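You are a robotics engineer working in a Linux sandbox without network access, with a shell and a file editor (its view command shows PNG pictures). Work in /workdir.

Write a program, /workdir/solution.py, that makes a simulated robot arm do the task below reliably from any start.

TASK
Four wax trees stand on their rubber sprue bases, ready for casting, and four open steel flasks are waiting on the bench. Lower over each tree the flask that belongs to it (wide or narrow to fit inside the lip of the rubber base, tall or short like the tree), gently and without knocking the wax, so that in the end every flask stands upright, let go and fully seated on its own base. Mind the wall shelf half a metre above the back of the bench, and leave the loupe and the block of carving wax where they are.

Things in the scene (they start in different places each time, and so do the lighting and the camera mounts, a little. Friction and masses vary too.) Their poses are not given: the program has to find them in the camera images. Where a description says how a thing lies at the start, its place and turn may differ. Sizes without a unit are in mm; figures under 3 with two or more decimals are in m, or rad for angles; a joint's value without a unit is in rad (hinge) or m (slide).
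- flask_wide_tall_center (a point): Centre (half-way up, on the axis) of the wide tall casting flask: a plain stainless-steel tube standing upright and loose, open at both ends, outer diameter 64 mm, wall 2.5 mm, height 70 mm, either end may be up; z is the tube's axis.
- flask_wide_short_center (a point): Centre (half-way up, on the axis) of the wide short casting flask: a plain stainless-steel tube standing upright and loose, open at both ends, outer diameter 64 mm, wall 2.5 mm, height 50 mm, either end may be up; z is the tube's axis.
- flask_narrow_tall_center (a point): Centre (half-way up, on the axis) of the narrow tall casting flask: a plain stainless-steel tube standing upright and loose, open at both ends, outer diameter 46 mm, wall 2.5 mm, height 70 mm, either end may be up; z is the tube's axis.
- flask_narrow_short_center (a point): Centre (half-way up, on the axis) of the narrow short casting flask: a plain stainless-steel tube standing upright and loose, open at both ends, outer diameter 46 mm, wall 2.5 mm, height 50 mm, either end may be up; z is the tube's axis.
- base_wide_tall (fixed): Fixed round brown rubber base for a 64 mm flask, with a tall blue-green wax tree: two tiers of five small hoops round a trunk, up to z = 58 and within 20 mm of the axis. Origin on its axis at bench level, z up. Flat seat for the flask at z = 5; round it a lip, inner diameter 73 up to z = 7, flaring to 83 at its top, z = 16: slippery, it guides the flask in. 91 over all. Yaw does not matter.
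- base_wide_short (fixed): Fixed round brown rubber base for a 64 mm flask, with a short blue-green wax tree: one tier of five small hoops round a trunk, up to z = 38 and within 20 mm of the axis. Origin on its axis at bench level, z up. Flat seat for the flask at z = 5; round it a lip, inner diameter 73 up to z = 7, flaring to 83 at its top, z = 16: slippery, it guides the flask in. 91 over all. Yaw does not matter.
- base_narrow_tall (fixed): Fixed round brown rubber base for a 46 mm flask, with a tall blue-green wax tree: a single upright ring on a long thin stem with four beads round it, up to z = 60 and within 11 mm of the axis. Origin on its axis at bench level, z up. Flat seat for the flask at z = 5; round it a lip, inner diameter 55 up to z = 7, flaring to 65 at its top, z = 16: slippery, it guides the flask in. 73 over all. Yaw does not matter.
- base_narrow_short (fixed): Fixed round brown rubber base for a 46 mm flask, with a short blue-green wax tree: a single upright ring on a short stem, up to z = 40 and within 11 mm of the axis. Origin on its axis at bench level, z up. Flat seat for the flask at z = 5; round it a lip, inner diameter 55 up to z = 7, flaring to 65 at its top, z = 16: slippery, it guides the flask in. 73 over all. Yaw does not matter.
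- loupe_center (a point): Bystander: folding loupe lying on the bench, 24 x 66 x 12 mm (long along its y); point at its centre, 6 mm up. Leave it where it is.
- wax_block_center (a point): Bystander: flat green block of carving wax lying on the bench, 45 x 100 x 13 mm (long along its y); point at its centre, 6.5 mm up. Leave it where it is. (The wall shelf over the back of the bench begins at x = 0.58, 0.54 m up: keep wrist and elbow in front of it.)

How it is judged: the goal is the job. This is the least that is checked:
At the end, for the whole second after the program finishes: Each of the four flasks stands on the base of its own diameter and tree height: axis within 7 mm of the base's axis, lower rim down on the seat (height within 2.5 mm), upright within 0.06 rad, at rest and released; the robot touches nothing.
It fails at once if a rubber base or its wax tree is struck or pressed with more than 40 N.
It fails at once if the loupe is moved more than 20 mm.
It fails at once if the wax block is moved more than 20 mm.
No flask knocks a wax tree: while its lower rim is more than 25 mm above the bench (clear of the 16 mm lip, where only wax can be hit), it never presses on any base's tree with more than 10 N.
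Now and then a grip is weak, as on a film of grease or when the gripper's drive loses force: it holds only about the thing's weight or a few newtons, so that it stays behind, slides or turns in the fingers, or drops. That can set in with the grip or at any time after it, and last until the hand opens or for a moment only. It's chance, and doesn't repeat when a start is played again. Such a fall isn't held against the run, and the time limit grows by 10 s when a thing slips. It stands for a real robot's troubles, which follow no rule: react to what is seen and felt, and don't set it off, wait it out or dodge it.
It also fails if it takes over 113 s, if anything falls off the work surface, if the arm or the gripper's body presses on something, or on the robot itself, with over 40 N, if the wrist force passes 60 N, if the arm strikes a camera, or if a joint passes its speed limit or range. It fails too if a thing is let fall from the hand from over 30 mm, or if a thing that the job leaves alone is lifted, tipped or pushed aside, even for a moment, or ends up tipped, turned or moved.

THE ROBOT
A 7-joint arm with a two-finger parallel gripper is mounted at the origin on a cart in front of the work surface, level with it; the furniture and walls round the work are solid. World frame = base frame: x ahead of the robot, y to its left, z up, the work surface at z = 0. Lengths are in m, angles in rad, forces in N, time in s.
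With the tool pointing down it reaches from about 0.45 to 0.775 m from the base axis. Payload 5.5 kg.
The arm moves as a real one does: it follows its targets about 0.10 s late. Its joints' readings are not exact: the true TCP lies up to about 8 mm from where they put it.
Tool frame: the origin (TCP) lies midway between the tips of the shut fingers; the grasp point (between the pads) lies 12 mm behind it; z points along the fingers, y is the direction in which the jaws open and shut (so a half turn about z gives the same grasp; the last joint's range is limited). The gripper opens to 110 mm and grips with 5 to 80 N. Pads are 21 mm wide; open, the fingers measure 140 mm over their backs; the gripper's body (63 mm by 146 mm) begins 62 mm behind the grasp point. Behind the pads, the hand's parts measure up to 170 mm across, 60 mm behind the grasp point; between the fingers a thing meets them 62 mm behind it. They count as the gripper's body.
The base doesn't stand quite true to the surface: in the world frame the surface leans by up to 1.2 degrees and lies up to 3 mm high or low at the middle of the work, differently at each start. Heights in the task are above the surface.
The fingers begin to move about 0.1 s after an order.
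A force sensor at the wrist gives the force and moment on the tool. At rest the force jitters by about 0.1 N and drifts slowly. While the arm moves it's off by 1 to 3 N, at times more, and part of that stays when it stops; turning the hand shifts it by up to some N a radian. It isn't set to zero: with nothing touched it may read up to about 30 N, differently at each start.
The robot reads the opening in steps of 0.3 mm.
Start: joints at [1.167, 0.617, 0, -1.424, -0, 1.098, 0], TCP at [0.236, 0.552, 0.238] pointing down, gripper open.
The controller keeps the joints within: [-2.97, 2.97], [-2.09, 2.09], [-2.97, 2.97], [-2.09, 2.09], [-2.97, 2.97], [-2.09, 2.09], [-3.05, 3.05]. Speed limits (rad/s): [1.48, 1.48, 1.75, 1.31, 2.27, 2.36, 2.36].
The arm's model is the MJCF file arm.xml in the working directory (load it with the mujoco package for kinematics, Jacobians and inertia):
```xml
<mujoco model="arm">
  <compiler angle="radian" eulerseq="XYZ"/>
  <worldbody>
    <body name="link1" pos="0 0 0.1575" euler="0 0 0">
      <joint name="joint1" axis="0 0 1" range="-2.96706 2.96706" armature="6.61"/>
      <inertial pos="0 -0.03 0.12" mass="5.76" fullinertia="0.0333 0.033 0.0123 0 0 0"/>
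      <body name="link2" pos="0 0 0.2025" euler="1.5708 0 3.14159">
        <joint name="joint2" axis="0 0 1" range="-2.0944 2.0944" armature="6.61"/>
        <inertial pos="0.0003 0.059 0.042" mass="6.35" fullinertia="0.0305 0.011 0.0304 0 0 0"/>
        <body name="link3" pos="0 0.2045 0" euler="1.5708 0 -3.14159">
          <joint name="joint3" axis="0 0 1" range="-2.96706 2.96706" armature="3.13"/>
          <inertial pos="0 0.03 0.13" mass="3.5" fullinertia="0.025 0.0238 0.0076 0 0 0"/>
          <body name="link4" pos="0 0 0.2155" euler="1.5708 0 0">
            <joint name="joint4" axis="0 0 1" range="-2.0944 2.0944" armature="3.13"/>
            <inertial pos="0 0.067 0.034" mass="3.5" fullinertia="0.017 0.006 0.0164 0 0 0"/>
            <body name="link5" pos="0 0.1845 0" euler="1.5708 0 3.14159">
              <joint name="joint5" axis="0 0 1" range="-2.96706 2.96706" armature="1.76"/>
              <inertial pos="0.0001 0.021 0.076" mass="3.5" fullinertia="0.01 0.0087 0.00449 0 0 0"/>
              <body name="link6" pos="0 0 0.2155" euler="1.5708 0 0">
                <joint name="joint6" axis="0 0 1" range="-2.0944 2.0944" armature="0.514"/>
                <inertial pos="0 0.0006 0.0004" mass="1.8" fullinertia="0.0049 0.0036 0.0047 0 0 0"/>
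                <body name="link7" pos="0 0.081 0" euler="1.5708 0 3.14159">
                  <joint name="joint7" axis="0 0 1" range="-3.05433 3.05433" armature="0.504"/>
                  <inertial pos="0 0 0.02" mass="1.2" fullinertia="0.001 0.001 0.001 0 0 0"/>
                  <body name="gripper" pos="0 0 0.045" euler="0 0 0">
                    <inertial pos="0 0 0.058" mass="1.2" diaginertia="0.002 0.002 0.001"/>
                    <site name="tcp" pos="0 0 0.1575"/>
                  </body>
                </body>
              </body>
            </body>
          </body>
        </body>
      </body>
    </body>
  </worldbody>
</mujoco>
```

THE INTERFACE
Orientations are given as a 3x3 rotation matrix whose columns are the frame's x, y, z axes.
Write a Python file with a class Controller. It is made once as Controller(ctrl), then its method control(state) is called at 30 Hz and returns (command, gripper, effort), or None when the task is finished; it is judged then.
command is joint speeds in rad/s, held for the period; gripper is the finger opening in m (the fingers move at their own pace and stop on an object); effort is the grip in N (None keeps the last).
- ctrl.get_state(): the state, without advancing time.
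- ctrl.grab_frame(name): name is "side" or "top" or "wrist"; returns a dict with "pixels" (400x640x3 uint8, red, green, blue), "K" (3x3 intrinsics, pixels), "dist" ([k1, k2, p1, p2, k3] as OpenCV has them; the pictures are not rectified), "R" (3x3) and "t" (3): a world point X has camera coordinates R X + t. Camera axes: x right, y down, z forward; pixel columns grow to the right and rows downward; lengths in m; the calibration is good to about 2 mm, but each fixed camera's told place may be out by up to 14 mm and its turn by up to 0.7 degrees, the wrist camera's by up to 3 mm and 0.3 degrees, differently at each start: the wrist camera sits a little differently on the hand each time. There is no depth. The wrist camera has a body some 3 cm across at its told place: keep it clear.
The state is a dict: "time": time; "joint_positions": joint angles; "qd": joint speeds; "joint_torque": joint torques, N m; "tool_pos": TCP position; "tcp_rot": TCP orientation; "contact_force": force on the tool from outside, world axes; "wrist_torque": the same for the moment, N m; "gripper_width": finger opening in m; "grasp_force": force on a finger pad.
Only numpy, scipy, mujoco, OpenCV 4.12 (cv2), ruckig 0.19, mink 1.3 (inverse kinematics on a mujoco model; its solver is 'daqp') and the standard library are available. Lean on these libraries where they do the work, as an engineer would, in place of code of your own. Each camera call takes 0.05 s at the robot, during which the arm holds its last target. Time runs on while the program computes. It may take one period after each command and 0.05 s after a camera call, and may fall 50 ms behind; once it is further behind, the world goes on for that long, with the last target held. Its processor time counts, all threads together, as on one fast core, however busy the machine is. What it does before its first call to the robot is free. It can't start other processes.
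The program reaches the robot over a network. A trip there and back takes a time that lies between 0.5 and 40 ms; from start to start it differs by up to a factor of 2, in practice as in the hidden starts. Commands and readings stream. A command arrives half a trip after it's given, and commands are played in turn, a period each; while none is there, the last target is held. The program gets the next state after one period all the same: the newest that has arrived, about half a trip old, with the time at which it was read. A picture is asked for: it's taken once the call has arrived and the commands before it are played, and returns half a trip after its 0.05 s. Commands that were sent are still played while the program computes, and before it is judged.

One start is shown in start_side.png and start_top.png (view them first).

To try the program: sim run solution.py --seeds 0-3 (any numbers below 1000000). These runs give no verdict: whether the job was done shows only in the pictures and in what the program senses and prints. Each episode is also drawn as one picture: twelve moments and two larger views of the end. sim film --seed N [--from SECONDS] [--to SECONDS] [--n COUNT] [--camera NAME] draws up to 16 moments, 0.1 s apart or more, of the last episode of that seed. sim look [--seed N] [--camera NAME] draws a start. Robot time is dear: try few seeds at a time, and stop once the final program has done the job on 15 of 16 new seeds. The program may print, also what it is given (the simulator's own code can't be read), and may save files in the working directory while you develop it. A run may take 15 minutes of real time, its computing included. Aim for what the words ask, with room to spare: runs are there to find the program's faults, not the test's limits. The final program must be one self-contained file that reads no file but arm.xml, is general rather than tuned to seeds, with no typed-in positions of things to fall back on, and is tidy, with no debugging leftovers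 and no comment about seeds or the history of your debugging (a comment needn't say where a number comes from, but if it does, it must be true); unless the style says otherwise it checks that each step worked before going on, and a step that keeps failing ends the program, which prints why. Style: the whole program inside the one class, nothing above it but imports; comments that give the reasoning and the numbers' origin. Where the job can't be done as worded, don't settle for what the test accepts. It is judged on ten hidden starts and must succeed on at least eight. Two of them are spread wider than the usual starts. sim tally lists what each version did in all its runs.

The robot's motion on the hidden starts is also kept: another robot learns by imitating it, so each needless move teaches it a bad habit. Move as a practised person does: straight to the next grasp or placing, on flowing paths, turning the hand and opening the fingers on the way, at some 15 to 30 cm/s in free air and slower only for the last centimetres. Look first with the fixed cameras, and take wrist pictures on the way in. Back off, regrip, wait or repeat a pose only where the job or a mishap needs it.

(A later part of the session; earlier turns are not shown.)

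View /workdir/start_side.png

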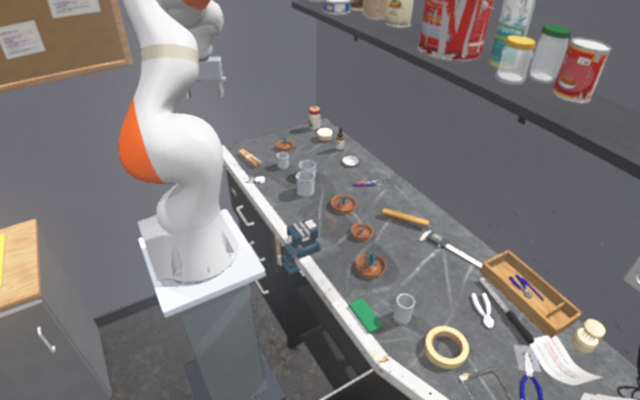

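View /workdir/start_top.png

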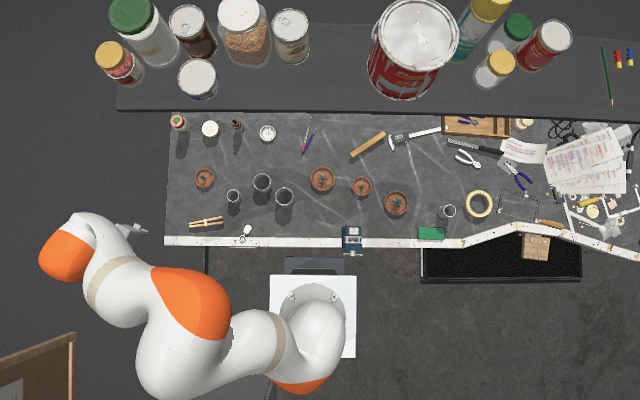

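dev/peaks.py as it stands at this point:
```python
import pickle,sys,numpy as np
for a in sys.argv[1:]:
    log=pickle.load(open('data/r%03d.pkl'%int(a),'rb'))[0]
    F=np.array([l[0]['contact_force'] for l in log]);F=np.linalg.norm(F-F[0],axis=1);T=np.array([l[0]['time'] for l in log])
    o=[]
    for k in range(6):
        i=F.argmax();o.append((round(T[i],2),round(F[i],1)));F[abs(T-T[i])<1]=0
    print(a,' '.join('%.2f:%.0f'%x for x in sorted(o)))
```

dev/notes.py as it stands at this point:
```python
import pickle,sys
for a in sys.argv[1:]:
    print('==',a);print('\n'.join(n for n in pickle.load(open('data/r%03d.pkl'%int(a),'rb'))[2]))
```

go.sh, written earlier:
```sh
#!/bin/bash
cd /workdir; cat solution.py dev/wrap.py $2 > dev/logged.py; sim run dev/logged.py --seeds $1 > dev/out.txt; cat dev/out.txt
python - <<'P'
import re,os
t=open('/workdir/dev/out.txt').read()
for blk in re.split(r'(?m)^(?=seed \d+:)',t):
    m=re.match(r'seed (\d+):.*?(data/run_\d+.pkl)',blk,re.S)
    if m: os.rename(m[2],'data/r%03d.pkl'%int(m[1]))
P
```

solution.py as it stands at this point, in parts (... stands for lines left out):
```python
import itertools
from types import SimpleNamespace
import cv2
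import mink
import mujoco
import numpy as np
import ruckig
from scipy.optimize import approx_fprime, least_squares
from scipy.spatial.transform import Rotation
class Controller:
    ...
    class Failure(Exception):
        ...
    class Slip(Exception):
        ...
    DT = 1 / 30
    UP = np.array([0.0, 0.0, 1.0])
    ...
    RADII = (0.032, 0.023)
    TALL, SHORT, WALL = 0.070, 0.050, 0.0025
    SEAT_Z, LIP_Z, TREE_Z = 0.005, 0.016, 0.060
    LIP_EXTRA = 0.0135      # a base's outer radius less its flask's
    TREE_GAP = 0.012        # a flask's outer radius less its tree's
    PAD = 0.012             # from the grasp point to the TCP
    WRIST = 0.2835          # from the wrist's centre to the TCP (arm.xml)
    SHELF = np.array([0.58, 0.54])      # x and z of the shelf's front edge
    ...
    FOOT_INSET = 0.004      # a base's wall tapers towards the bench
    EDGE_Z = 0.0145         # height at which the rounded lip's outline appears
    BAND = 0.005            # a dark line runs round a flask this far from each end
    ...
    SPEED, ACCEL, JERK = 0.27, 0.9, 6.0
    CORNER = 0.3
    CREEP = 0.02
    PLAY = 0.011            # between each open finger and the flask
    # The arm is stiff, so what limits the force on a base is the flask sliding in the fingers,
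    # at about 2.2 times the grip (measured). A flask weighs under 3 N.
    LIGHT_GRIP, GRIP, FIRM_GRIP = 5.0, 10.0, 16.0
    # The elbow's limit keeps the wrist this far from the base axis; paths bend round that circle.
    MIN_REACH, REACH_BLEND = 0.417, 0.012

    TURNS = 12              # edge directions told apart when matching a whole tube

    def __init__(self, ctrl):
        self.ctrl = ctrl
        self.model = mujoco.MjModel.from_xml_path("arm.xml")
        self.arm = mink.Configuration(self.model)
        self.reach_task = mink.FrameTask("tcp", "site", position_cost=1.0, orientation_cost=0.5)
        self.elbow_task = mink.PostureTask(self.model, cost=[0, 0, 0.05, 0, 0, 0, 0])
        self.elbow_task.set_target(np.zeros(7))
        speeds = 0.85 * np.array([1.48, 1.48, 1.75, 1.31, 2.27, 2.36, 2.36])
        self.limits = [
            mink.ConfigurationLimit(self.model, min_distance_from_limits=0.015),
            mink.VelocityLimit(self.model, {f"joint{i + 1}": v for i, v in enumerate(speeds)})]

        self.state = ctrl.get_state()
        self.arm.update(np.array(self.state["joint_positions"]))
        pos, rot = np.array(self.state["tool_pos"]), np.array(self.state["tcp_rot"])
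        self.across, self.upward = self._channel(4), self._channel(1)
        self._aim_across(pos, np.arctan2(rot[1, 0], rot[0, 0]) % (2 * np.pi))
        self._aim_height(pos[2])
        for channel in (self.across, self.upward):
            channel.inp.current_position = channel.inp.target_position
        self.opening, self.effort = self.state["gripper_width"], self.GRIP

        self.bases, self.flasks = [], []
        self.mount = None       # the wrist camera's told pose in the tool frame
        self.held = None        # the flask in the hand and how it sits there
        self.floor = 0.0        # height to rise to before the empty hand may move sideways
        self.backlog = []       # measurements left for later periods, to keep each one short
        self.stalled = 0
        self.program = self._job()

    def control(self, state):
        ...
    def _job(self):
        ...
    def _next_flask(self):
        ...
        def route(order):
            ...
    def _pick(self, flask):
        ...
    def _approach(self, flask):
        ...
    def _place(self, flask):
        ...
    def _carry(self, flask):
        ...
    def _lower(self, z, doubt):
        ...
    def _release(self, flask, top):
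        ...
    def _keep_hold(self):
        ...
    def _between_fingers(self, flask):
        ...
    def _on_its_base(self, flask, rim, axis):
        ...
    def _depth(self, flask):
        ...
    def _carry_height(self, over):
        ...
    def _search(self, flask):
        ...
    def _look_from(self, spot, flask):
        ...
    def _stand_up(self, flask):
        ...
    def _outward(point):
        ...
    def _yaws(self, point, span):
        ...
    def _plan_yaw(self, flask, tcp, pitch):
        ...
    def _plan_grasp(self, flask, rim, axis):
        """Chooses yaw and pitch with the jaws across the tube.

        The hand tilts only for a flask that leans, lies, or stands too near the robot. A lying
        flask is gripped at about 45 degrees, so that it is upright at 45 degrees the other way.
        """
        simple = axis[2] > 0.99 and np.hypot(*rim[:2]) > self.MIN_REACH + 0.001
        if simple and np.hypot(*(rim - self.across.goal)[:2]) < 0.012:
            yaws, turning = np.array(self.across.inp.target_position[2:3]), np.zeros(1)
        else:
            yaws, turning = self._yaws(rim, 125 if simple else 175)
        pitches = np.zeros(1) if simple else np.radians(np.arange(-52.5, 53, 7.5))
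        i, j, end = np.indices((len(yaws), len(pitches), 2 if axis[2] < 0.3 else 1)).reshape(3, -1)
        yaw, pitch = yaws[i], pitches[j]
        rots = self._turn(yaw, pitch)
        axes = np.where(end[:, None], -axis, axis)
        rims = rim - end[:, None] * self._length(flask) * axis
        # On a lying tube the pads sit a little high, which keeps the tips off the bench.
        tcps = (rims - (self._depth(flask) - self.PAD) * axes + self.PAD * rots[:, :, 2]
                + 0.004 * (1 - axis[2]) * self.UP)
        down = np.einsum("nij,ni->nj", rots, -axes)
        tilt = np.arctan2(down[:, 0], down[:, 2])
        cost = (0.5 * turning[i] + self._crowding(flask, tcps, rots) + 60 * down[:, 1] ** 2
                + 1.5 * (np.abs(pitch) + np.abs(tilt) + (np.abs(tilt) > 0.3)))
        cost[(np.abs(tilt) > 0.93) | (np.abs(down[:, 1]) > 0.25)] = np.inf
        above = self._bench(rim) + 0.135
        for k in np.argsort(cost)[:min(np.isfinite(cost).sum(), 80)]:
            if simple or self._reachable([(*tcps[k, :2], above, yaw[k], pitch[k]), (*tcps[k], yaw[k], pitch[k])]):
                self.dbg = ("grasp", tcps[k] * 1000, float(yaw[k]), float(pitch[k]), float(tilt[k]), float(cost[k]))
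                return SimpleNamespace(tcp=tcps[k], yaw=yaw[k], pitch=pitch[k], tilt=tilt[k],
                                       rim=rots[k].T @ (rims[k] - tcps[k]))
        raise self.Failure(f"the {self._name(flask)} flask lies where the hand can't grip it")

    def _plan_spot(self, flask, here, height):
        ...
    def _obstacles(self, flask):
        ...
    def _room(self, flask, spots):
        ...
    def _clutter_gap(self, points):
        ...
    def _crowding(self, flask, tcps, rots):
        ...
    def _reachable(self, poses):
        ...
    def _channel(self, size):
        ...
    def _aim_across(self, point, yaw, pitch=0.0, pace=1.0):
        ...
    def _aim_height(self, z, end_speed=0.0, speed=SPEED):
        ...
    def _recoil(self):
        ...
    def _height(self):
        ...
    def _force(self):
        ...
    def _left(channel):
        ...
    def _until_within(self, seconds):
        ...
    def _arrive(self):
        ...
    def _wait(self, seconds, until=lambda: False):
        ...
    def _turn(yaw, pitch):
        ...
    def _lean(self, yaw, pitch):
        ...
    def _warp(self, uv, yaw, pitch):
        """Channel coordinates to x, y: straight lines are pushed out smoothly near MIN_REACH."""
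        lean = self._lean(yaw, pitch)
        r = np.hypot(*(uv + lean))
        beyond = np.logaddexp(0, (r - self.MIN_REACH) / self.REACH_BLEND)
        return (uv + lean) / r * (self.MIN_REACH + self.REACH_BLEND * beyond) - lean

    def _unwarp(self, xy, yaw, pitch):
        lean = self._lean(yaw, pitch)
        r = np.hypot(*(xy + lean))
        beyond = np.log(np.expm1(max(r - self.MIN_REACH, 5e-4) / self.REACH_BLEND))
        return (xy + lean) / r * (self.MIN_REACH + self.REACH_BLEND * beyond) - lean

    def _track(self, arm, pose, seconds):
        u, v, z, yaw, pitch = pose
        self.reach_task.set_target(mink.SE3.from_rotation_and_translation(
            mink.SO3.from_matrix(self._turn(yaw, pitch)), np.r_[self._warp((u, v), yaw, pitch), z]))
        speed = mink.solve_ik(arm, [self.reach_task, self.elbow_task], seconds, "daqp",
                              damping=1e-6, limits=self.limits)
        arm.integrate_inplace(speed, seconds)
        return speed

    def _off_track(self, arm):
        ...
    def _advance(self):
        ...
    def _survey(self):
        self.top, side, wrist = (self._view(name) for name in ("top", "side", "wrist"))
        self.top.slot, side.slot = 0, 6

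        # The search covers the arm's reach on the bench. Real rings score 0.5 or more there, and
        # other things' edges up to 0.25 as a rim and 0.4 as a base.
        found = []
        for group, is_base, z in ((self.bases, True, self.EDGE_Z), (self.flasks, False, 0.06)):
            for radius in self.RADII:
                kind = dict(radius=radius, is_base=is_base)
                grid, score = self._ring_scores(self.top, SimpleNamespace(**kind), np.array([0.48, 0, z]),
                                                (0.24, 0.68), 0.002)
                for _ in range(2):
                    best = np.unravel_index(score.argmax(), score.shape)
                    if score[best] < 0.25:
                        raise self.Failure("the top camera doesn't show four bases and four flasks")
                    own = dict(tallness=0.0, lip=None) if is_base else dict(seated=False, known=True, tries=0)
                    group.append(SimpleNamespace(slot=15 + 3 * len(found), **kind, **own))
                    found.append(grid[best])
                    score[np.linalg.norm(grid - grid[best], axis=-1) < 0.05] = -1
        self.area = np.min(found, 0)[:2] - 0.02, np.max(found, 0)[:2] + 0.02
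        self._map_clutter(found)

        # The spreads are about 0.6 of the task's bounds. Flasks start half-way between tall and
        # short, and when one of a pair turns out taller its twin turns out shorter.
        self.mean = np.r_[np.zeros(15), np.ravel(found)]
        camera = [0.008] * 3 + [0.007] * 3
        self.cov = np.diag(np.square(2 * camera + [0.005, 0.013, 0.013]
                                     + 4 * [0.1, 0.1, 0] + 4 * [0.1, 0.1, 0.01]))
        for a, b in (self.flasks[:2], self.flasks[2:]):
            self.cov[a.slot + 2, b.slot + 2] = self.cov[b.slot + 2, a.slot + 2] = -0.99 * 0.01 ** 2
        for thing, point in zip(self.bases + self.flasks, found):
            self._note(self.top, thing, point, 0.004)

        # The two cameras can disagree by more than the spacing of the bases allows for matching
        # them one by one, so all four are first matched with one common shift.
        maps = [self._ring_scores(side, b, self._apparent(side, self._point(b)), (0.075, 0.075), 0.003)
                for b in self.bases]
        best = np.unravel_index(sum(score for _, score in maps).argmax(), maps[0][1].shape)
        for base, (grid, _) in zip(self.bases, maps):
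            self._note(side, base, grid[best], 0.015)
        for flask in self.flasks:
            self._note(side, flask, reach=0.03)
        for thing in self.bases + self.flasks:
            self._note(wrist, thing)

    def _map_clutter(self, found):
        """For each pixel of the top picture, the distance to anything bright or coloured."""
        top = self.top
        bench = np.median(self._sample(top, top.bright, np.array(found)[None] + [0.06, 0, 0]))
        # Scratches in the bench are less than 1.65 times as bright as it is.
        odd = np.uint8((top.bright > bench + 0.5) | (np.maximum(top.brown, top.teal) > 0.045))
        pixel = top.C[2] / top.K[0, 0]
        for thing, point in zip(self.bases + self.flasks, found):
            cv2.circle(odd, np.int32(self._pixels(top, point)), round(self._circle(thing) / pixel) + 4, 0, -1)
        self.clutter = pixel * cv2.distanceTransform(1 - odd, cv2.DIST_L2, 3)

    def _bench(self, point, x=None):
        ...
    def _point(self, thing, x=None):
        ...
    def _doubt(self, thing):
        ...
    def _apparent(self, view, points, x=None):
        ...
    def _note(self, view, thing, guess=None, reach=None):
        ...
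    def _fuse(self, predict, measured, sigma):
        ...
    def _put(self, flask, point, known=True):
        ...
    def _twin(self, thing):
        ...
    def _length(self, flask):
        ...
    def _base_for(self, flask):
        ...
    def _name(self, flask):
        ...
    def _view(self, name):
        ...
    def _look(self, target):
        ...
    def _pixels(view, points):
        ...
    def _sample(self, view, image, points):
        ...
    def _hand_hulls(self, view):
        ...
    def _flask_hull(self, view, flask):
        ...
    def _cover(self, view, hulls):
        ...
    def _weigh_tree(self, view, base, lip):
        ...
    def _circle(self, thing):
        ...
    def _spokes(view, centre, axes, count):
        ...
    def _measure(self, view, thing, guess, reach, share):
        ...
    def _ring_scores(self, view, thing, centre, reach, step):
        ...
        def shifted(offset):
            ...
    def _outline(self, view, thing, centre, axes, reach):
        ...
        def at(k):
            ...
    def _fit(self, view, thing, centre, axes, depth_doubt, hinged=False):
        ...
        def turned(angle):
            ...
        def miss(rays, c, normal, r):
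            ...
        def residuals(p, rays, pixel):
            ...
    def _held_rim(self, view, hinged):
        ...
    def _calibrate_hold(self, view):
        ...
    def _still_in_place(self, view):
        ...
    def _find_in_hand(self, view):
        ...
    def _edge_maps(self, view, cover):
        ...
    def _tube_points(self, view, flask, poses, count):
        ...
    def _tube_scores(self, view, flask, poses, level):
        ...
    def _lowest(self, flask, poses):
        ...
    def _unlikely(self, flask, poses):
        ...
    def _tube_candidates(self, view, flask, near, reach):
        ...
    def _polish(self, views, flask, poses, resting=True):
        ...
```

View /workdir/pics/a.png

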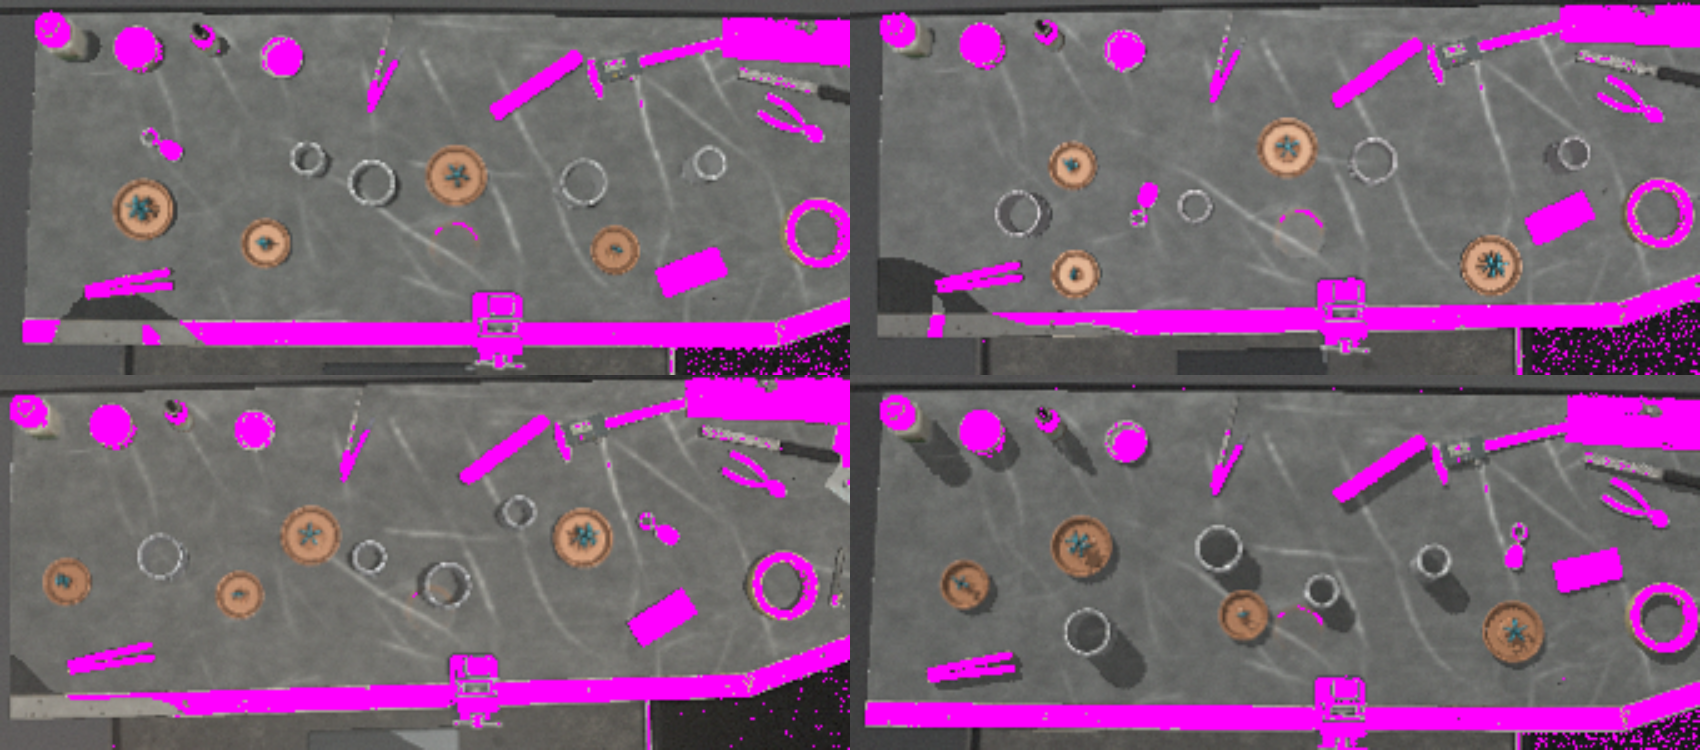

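```bash
cd /workdir; python - <<'E'
s=open('solution.py').read()
def rep(a,b,n=1):
    global s
    assert s.count(a)>=1,a
    s=s.replace(a,b)
rep('''    # The elbow's limit keeps the wrist this far from the base axis; paths bend round that circle.
    MIN_REACH, REACH_BLEND = 0.417, 0.012
''','''    # The elbow's limit keeps the wrist this far from the base axis (arm.xml, with 0.02 rad spare).
    MIN_REACH, REACH_BLEND = 0.419, 0.012
''')
rep('''        self.across, self.upward = self._channel(4)''','''        self.keep_out = self.MIN_REACH      # radius of the circle that paths bend round
        self.across, self.upward = self._channel(4)''')
rep("np.hypot(*rim[:2]) > self.MIN_REACH + 0.001","np.hypot(*rim[:2]) > self.keep_out + 0.001")
rep("pushed out smoothly near MIN_REACH","pushed out smoothly near keep_out")
rep("(r - self.MIN_REACH) / self.REACH_BLEND","(r - self.keep_out) / self.REACH_BLEND")
rep("(self.MIN_REACH + self.REACH_BLEND * beyond)","(self.keep_out + self.REACH_BLEND * beyond)")
rep("max(r - self.MIN_REACH, 5e-4)","max(r - self.keep_out, 5e-4)")
rep('''        self.reach_task.set_target(mink.SE3.from_rotation_and_translation(
            mink.SO3.from_matrix(self._turn(yaw, pitch)), np.r_[self._warp((u, v), yaw, pitch), z]))
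''','''        xy = self._warp((u, v), yaw, pitch)
        # Just inside MIN_REACH the wrist stays out and the hand leans in, by 0.035 rad a centimetre.
        wrist = np.r_[xy + self._lean(yaw, pitch), 0]
        r = np.linalg.norm(wrist)
        short = 0.001 * np.logaddexp(0, (self.MIN_REACH - r) / 0.001)
        rot = mink.SO3.exp(np.cross(self.UP, wrist / r) * short / self.WRIST) @ mink.SO3.from_matrix(self._turn(yaw, pitch))
        self.reach_task.set_target(mink.SE3.from_rotation_and_translation(rot, np.r_[xy, z]))
''')
rep('''            self._note(wrist, thing)

''','''            self._note(wrist, thing)
        nearest = min(np.hypot(*self._point(thing)[:2]) for thing in self.bases + self.flasks)
        self.keep_out = min(self.MIN_REACH, nearest - 0.02)

''')
rep("(np.maximum(top.brown, top.teal) > 0.045)","(top.brown > 0.06) | (top.teal > 0.045)")
open('solution.py','w').write(s)
E
dev/go.sh 7-10; python dev/peaks.py 7 8 9 10; python dev/notes.py 7 8 9 10 | grep -v "tree\|grasp"
```

```text
seed 7: ran (26.51 s, 0.23 s of it while the program computed)
  peaks (forces smoothed over 0.04 s; joint_speed as a share of its limit): {'wrist_N': 8.71, 'joint_speed': 0.58}
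  printed:
    data/run_175024.pkl [1, 1, 1, 1] [1, 1, 1, 1] shelf 131 stalls 0 [40 33  0 59  0 19 25]
seed 8: ran (27.67 s, 0.26 s of it while the program computed)
  peaks (forces smoothed over 0.04 s; joint_speed as a share of its limit): {'wrist_N': 9.52, 'joint_speed': 0.57}
  printed:
    data/run_339145.pkl [1, 1, 1, 1] [1, 1, 1, 1] shelf 143 stalls 0 [44 37  0 58  0 24 27]
seed 9: ran (25.72 s, 0.24 s of it while the program computed)
  peaks (forces smoothed over 0.04 s; joint_speed as a share of its limit): {'wrist_N': 10.26, 'joint_speed': 0.49}
  printed:
    data/run_381542.pkl [1, 1, 1, 1] [1, 1, 1, 1] shelf 125 stalls 0 [41 30  0 50  0 26 26]
seed 10: ran (25.54 s, 0.22 s of it while the program computed)
  peaks (forces smoothed over 0.04 s; joint_speed as a share of its limit): {'wrist_N': 9.89, 'joint_speed': 0.48}
  printed:
    data/run_215318.pkl [1, 1, 1, 1] [1, 1, 1, 1] shelf 130 stalls 0 [43 34  0 49  0 27 27]
seed 7 drawn, picture: /workdir/pics/film_31_7.png
seed 8 drawn, picture: /workdir/pics/film_31_8.png
seed 9 drawn, picture: /workdir/pics/film_31_9.png
seed 10 drawn, picture: /workdir/pics/film_31_10.png
4 run
7 7.20:10 12.48:9 15.73:6 18.62:9 20.72:7 24.21:10
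8 7.09:11 10.25:9 13.64:11 19.54:12 21.18:8 25.37:12
9 1.82:7 5.62:11 8.26:7 12.26:11 18.27:12 23.40:11
10 2.79:9 5.66:10 8.31:10 11.08:11 16.92:10 23.21:10
== 7
  0.00 f2 PICK narrow tall 1 [-2.4  4.4  4.  -4.2] [70.1 49.9 69.5 50.5]
  1.68 f3 measure flask 33 [507.5 493.2  82.6] [-0.7 -1.6  1.3]
  2.77 f4 measure flask 33 [506.8 491.6  83.9] [-0.9 -1.2 -0.3]
  2.77 f4 in_hand [  0.8   0.5 -32.4] -0.029 0.781
  5.77 f5 in_hand [  0.8   0.5 -32.9] -0.012 0.625
  5.77 f5 measure base 21 [ 474.  -141.3   15.7] [ 1.2 -5.1  6.4]
  7.20 f5 lowered True tcp-goal -3.4
  7.40 f6 measure flask 33 [ 474.4 -147.6   79.4] [ 0.5  0.6 -1.7]
  7.40 f6 PICK wide short 1 [-2.4  4.4  4.  -4.2] [70.1 49.9 69.8 50.3]
  8.90 f7 measure flask 30 [ 457.1 -350.1   48.8] [ 0.3 -2.   0.2]
 10.03 f8 measure flask 30 [ 457.4 -352.1   49. ] [-1.  -0.1  0.2]
 10.03 f8 in_hand [  0.5   0.4 -27.6] -0.034 0.646
 11.15 f9 in_hand [  0.5   0.4 -27.5] -0.036 0.719
 11.15 f9 measure base 15 [ 324.5 -353.1   12.3] [-0.2 -2.3 -0.8]
 12.44 f9 lowered True tcp-goal -0.6
 12.64 f10 measure flask 30 [ 324.5 -355.3   52.4] [ 0.5  0.  -0.5]
 12.64 f10 PICK wide tall 1 [-2.4  4.4  4.  -4.2] [69.8 50.2 70.3 49.8]
 13.94 f11 measure flask 27 [ 490.3 -253.7   69.8] [0.1 0.2 0.4]
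 15.04 f12 measure flask 27 [ 490.4 -253.5   70.2] [-0.   0.3  0.7]
 15.04 f12 in_hand [ -0.3   0.3 -32.8] -0.021 0.562
 17.40 f13 in_hand [ -0.4   0.3 -32.8] -0.028 0.583
 17.40 f13 measure base 18 [457.7 214.2  21.1] [-0.1  1.3 -0.4]
 18.59 f13 lowered True tcp-goal 1.3
 18.79 f14 measure flask 27 [457.7 215.5  81.4] [-0.4 -0.3  1.2]
 18.79 f14 PICK narrow short 1 [-2.4  4.4  4.  -4.2] [69.9 50.1 70.7 49.5]
 20.58 f15 measure flask 36 [527.4 -78.1  52.2] [0.9 0.2 0.8]
 21.72 f16 measure flask 36 [528.3 -77.8  53. ] [-1.5 -0.1 -0.2]
 21.72 f16 in_hand [  0.8   0.2 -27.8] -0.029 0.979
 22.95 f17 in_hand [  0.7   0.2 -28. ] -0.030 0.875
 22.95 f17 measure base 24 [513.8  83.7  19.4] [-0.6  0.2 -0.9]
 24.18 f17 lowered True tcp-goal 0.7
 24.38 f18 measure flask 36 [513.4  83.9  59.5] [ 0.1 -0.1  1. ]
== 8
  0.00 f2 PICK narrow tall 1 [ 2.2 -4.   2.7 -2.5] [69.6 50.2 70.  50.1]
  1.28 f3 measure flask 33 [399.3 446.7  70.2] [-0.8 -0.8  0.4]
  2.43 f4 measure flask 33 [398.5 446.   70.6] [-0.8 -0.3  1.4]
  2.43 f4 in_hand [  0.5   0.6 -33.7] -0.010 0.719
  5.78 f5 in_hand [  0.5   0.6 -33.5] -0.014 0.750
  5.78 f5 measure base 21 [ 410.2 -286.    16.6] [ 0.8 -1.4  1.1]
  7.03 f5 lowered True tcp-goal -0.2
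  7.22 f6 measure flask 33 [ 410.9 -287.6   77.6] [ 0.2  0.3 -0.2]
  7.22 f6 PICK wide short 1 [ 2.2 -4.   3.1 -2.5] [69.8 50.  70.1 50. ]
 10.14 f7 measure flask 30 [490.5 312.   50.3] [-1.9  1.6  0. ]
 11.25 f8 measure flask 30 [488.5 313.6  50.4] [-0.8  0.2  1.2]
 11.25 f8 in_hand [  0.7   0.5 -28.3] -0.013 0.771
 12.33 f9 in_hand [  0.4   0.5 -28.4] -0.009 0.750
 12.33 f9 measure base 18 [515.7 187.7  15.5] [-0.3 -0.2  0.3]
 13.61 f9 lowered True tcp-goal 0.0
 13.81 f10 measure flask 30 [515.4 187.4  56.2] [-0.2 -0.1  0. ]
 13.81 f10 PICK narrow short 1 [ 2.2 -6.2  3.1 -2.5] [70.  49.8 69.8 50.2]
 14.99 f11 measure flask 36 [384.1 185.8  51. ] [-0.3  0.6 -0.1]
 16.11 f12 measure flask 36 [383.7 186.4  50.9] [-0.1  0.5  0. ]
 16.11 f12 in_hand [ -0.3   0.5 -27.4] -0.013 1.000
 18.19 f13 in_hand [ -0.4   0.6 -27.5] -0.012 0.979
 18.19 f13 measure base 24 [ 494.1 -207.5   16.7] [ 0.7 -0.8  0.3]
 19.51 f13 lowered True tcp-goal -0.6
 19.68 f14 measure flask 36 [ 494.8 -208.4   57.3] [ 0.2  0.4 -0.4]
 19.68 f14 PICK wide tall 1 [ 2.2 -6.2  3.1 -2.5] [69.4 50.2 70.1 50. ]
 21.06 f15 measure flask 27 [470.8 -22.9  70.8] [-0.1  0.6 -0. ]
 22.11 f16 measure flask 27 [470.6 -22.3  70.8] [-0.4  0.6  0.6]
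 22.11 f16 in_hand [ -0.1   0.6 -32.9] -0.011 0.698
 24.05 f17 in_hand [ -0.1   0.7 -32.8] -0.011 0.646
 24.05 f17 measure base 15 [ 339.9 -376.4   17.7] [ 0.3 -1.8  0.3]
 25.33 f17 lowered True tcp-goal -0.1
 25.53 f18 measure flask 27 [ 340.1 -378.2   78.4] [0.4 0.3 0.6]
== 9
  0.00 f2 PICK wide short 1 [ 3.8 -3.7  4.1 -7. ] [47.9 72.  48.  71.6]
  1.71 f3 measure flask 27 [518.7 310.5  47.6] [-0.6 -2.9  0.7]
  2.86 f4 measure flask 27 [518.1 307.5  48.3] [ 1.2 -1.7  0.5]
  2.86 f4 in_hand [  0.9  -1.7 -27.7] -0.009 0.781
  4.24 f5 in_hand [  0.9  -1.8 -27.6] -0.007 0.740
  4.24 f5 measure base 18 [511.9 105.3  14. ] [ 0.8 -2.5  0.9]
  5.56 f5 lowered True tcp-goal -0.9
  5.72 f6 measure flask 27 [512.7 102.5  55. ] [-0.2  0.1 -0.3]
  5.72 f6 PICK wide tall 1 [ 3.8 -3.7  9.9 -7. ] [47.7 72.2 47.7 71.9]
  8.14 f7 measure flask 30 [ 539.  -369.9   72.8] [ 0.9 -3.   1. ]
  9.19 f8 measure flask 30 [ 539.8 -372.9   73.7] [ 0.2 -1.6  0.3]
  9.19 f8 in_hand [  0.5  -1.5 -32.3] 0.004 0.698
 10.97 f9 in_hand [  0.5  -1.5 -32.3] -0.001 0.708
 10.97 f9 measure base 15 [498.9 -65.4  14.2] [ 0.4 -1.4  0.3]
 12.26 f9 lowered True tcp-goal 0.7
 12.43 f10 measure flask 30 [499.3 -66.8  74.9] [-0.3 -0.2  1.2]
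 12.43 f10 PICK narrow tall 1 [ 3.8 -3.7  9.9 -7. ] [47.3 72.8 47.7 71.7]
 13.64 f11 measure flask 36 [ 484.2 -201.3   71.5] [ 0.9 -1.8  0.1]
 14.70 f12 measure flask 36 [ 485.1 -203.1   71.7] [ 0.2 -1.6  0.6]
 14.70 f12 in_hand [  0.4  -1.6 -32.6] 0.000 0.823
 17.02 f13 in_hand [  0.5  -1.6 -32.6] 0.010 0.729
 17.02 f13 measure base 21 [429.7 251.9  14.3] [-1.6  0.5 -1.5]
 18.23 f13 lowered True tcp-goal 0.5
 18.40 f14 measure flask 36 [428.3 252.4  74. ] [-0.3 -0.5  0.4]
 18.40 f14 PICK narrow short 1 [  3.8  -3.7  10.4 -10.6] [46.8 73.2 47.5 72. ]
 19.52 f15 measure flask 33 [533.7 227.3  47.8] [-1.1 -1.   0.4]
 20.67 f16 measure flask 33 [532.6 226.3  48.2] [-1.4 -2.5  0.4]
 20.67 f16 in_hand [  1.9  -1.8 -27.8] -0.012 1.000
 22.08 f17 in_hand [  1.9  -1.8 -27.8] -0.015 1.000
 22.08 f17 measure base 24 [489.4 434.7  14.8] [-2.   0.7 -2.5]
 23.40 f17 lowered True tcp-goal -1.3
 23.60 f18 measure flask 33 [487.9 435.4  54. ] [ 0.  -0.1 -0.7]
== 10
  0.00 f2 PICK wide short 1 [ 3.2 -4.1 -2.9  7.3] [46.3 73.4 69.7 50.4]
  1.60 f3 measure flask 27 [490.2 319.5  51.2] [-1.  -0.9  1.8]
  2.83 f4 measure flask 27 [489.2 318.6  53. ] [-1.6 -0.6  0.9]
  2.83 f4 in_hand [  0.8   1.3 -28.3] -0.028 0.729
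  4.26 f5 in_hand [  0.7   1.3 -28.2] -0.024 0.667
  4.26 f5 measure base 18 [517.6 100.   16.5] [ 2.  -1.9  0.1]
  5.62 f5 lowered True tcp-goal -1.0
  5.83 f6 measure flask 27 [519.6  98.1  57. ] [ 0.1 -0.  -0.9]
  5.83 f6 PICK wide tall 1 [ 3.2 -4.1 -4.3  7.3] [47.4 72.4 69.6 50.4]
  7.25 f7 measure flask 30 [ 433.6 -103.4   71.3] [ 2.  -1.1 -0.6]
  8.31 f8 measure flask 30 [ 435.6 -104.5   70.8] [-1.7  0.2 -0.2]
  8.31 f8 in_hand [  0.8   1.3 -32.1] -0.020 0.667
  9.74 f9 in_hand [  0.8   1.3 -31.9] -0.012 0.635
  9.74 f9 measure base 15 [ 505.1 -314.9   12.5] [ 0.4 -2.3  1.2]
 11.01 f9 lowered True tcp-goal 0.4
 11.21 f10 measure flask 30 [ 505.4 -317.4   73.5] [-0.   0.   0.5]
 11.21 f10 PICK narrow short 1 [ 3.2 -4.1 -4.3  7.3] [48.  71.7 70.2 49.6]
 12.33 f11 measure flask 36 [ 541.9 -215.    48.7] [-0.2  0.1  0.6]
 13.46 f12 measure flask 36 [ 541.7 -215.    49.3] [-1.   0.9 -0.3]
 13.46 f12 in_hand [  0.2   1.3 -27. ] -0.011 0.958
 15.66 f13 in_hand [  0.2   1.3 -27. ] -0.004 0.958
 15.66 f13 measure base 21 [431.1 207.1  16.8] [-0.7  1.5 -0.8]
 16.89 f13 lowered True tcp-goal 0.7
 17.09 f14 measure flask 36 [430.5 208.6  56.9] [-0.2 -0.3  0.8]
 17.09 f14 PICK narrow tall 1 [ 3.2 -4.1 -5.   7.3] [48.1 71.6 69.6 50.1]
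 18.52 f15 measure flask 33 [478.6   8.5  70.3] [-0.1  1.1  0.2]
 19.61 f16 measure flask 33 [478.5   9.7  70.5] [-1.5  0.5  0.2]
 19.61 f16 in_hand [  0.9   1.2 -32.5] -0.013 0.802
 21.98 f17 in_hand [  0.8   1.2 -32.6] -0.010 0.792
 21.98 f17 measure base 24 [456.8 471.5  18.9] [-1.9  0.2 -0.3]
 23.18 f17 lowered True tcp-goal 1.4
 23.38 f18 measure flask 33 [454.9 471.7  79.2] [ 0.  -0.4  1.7]
```

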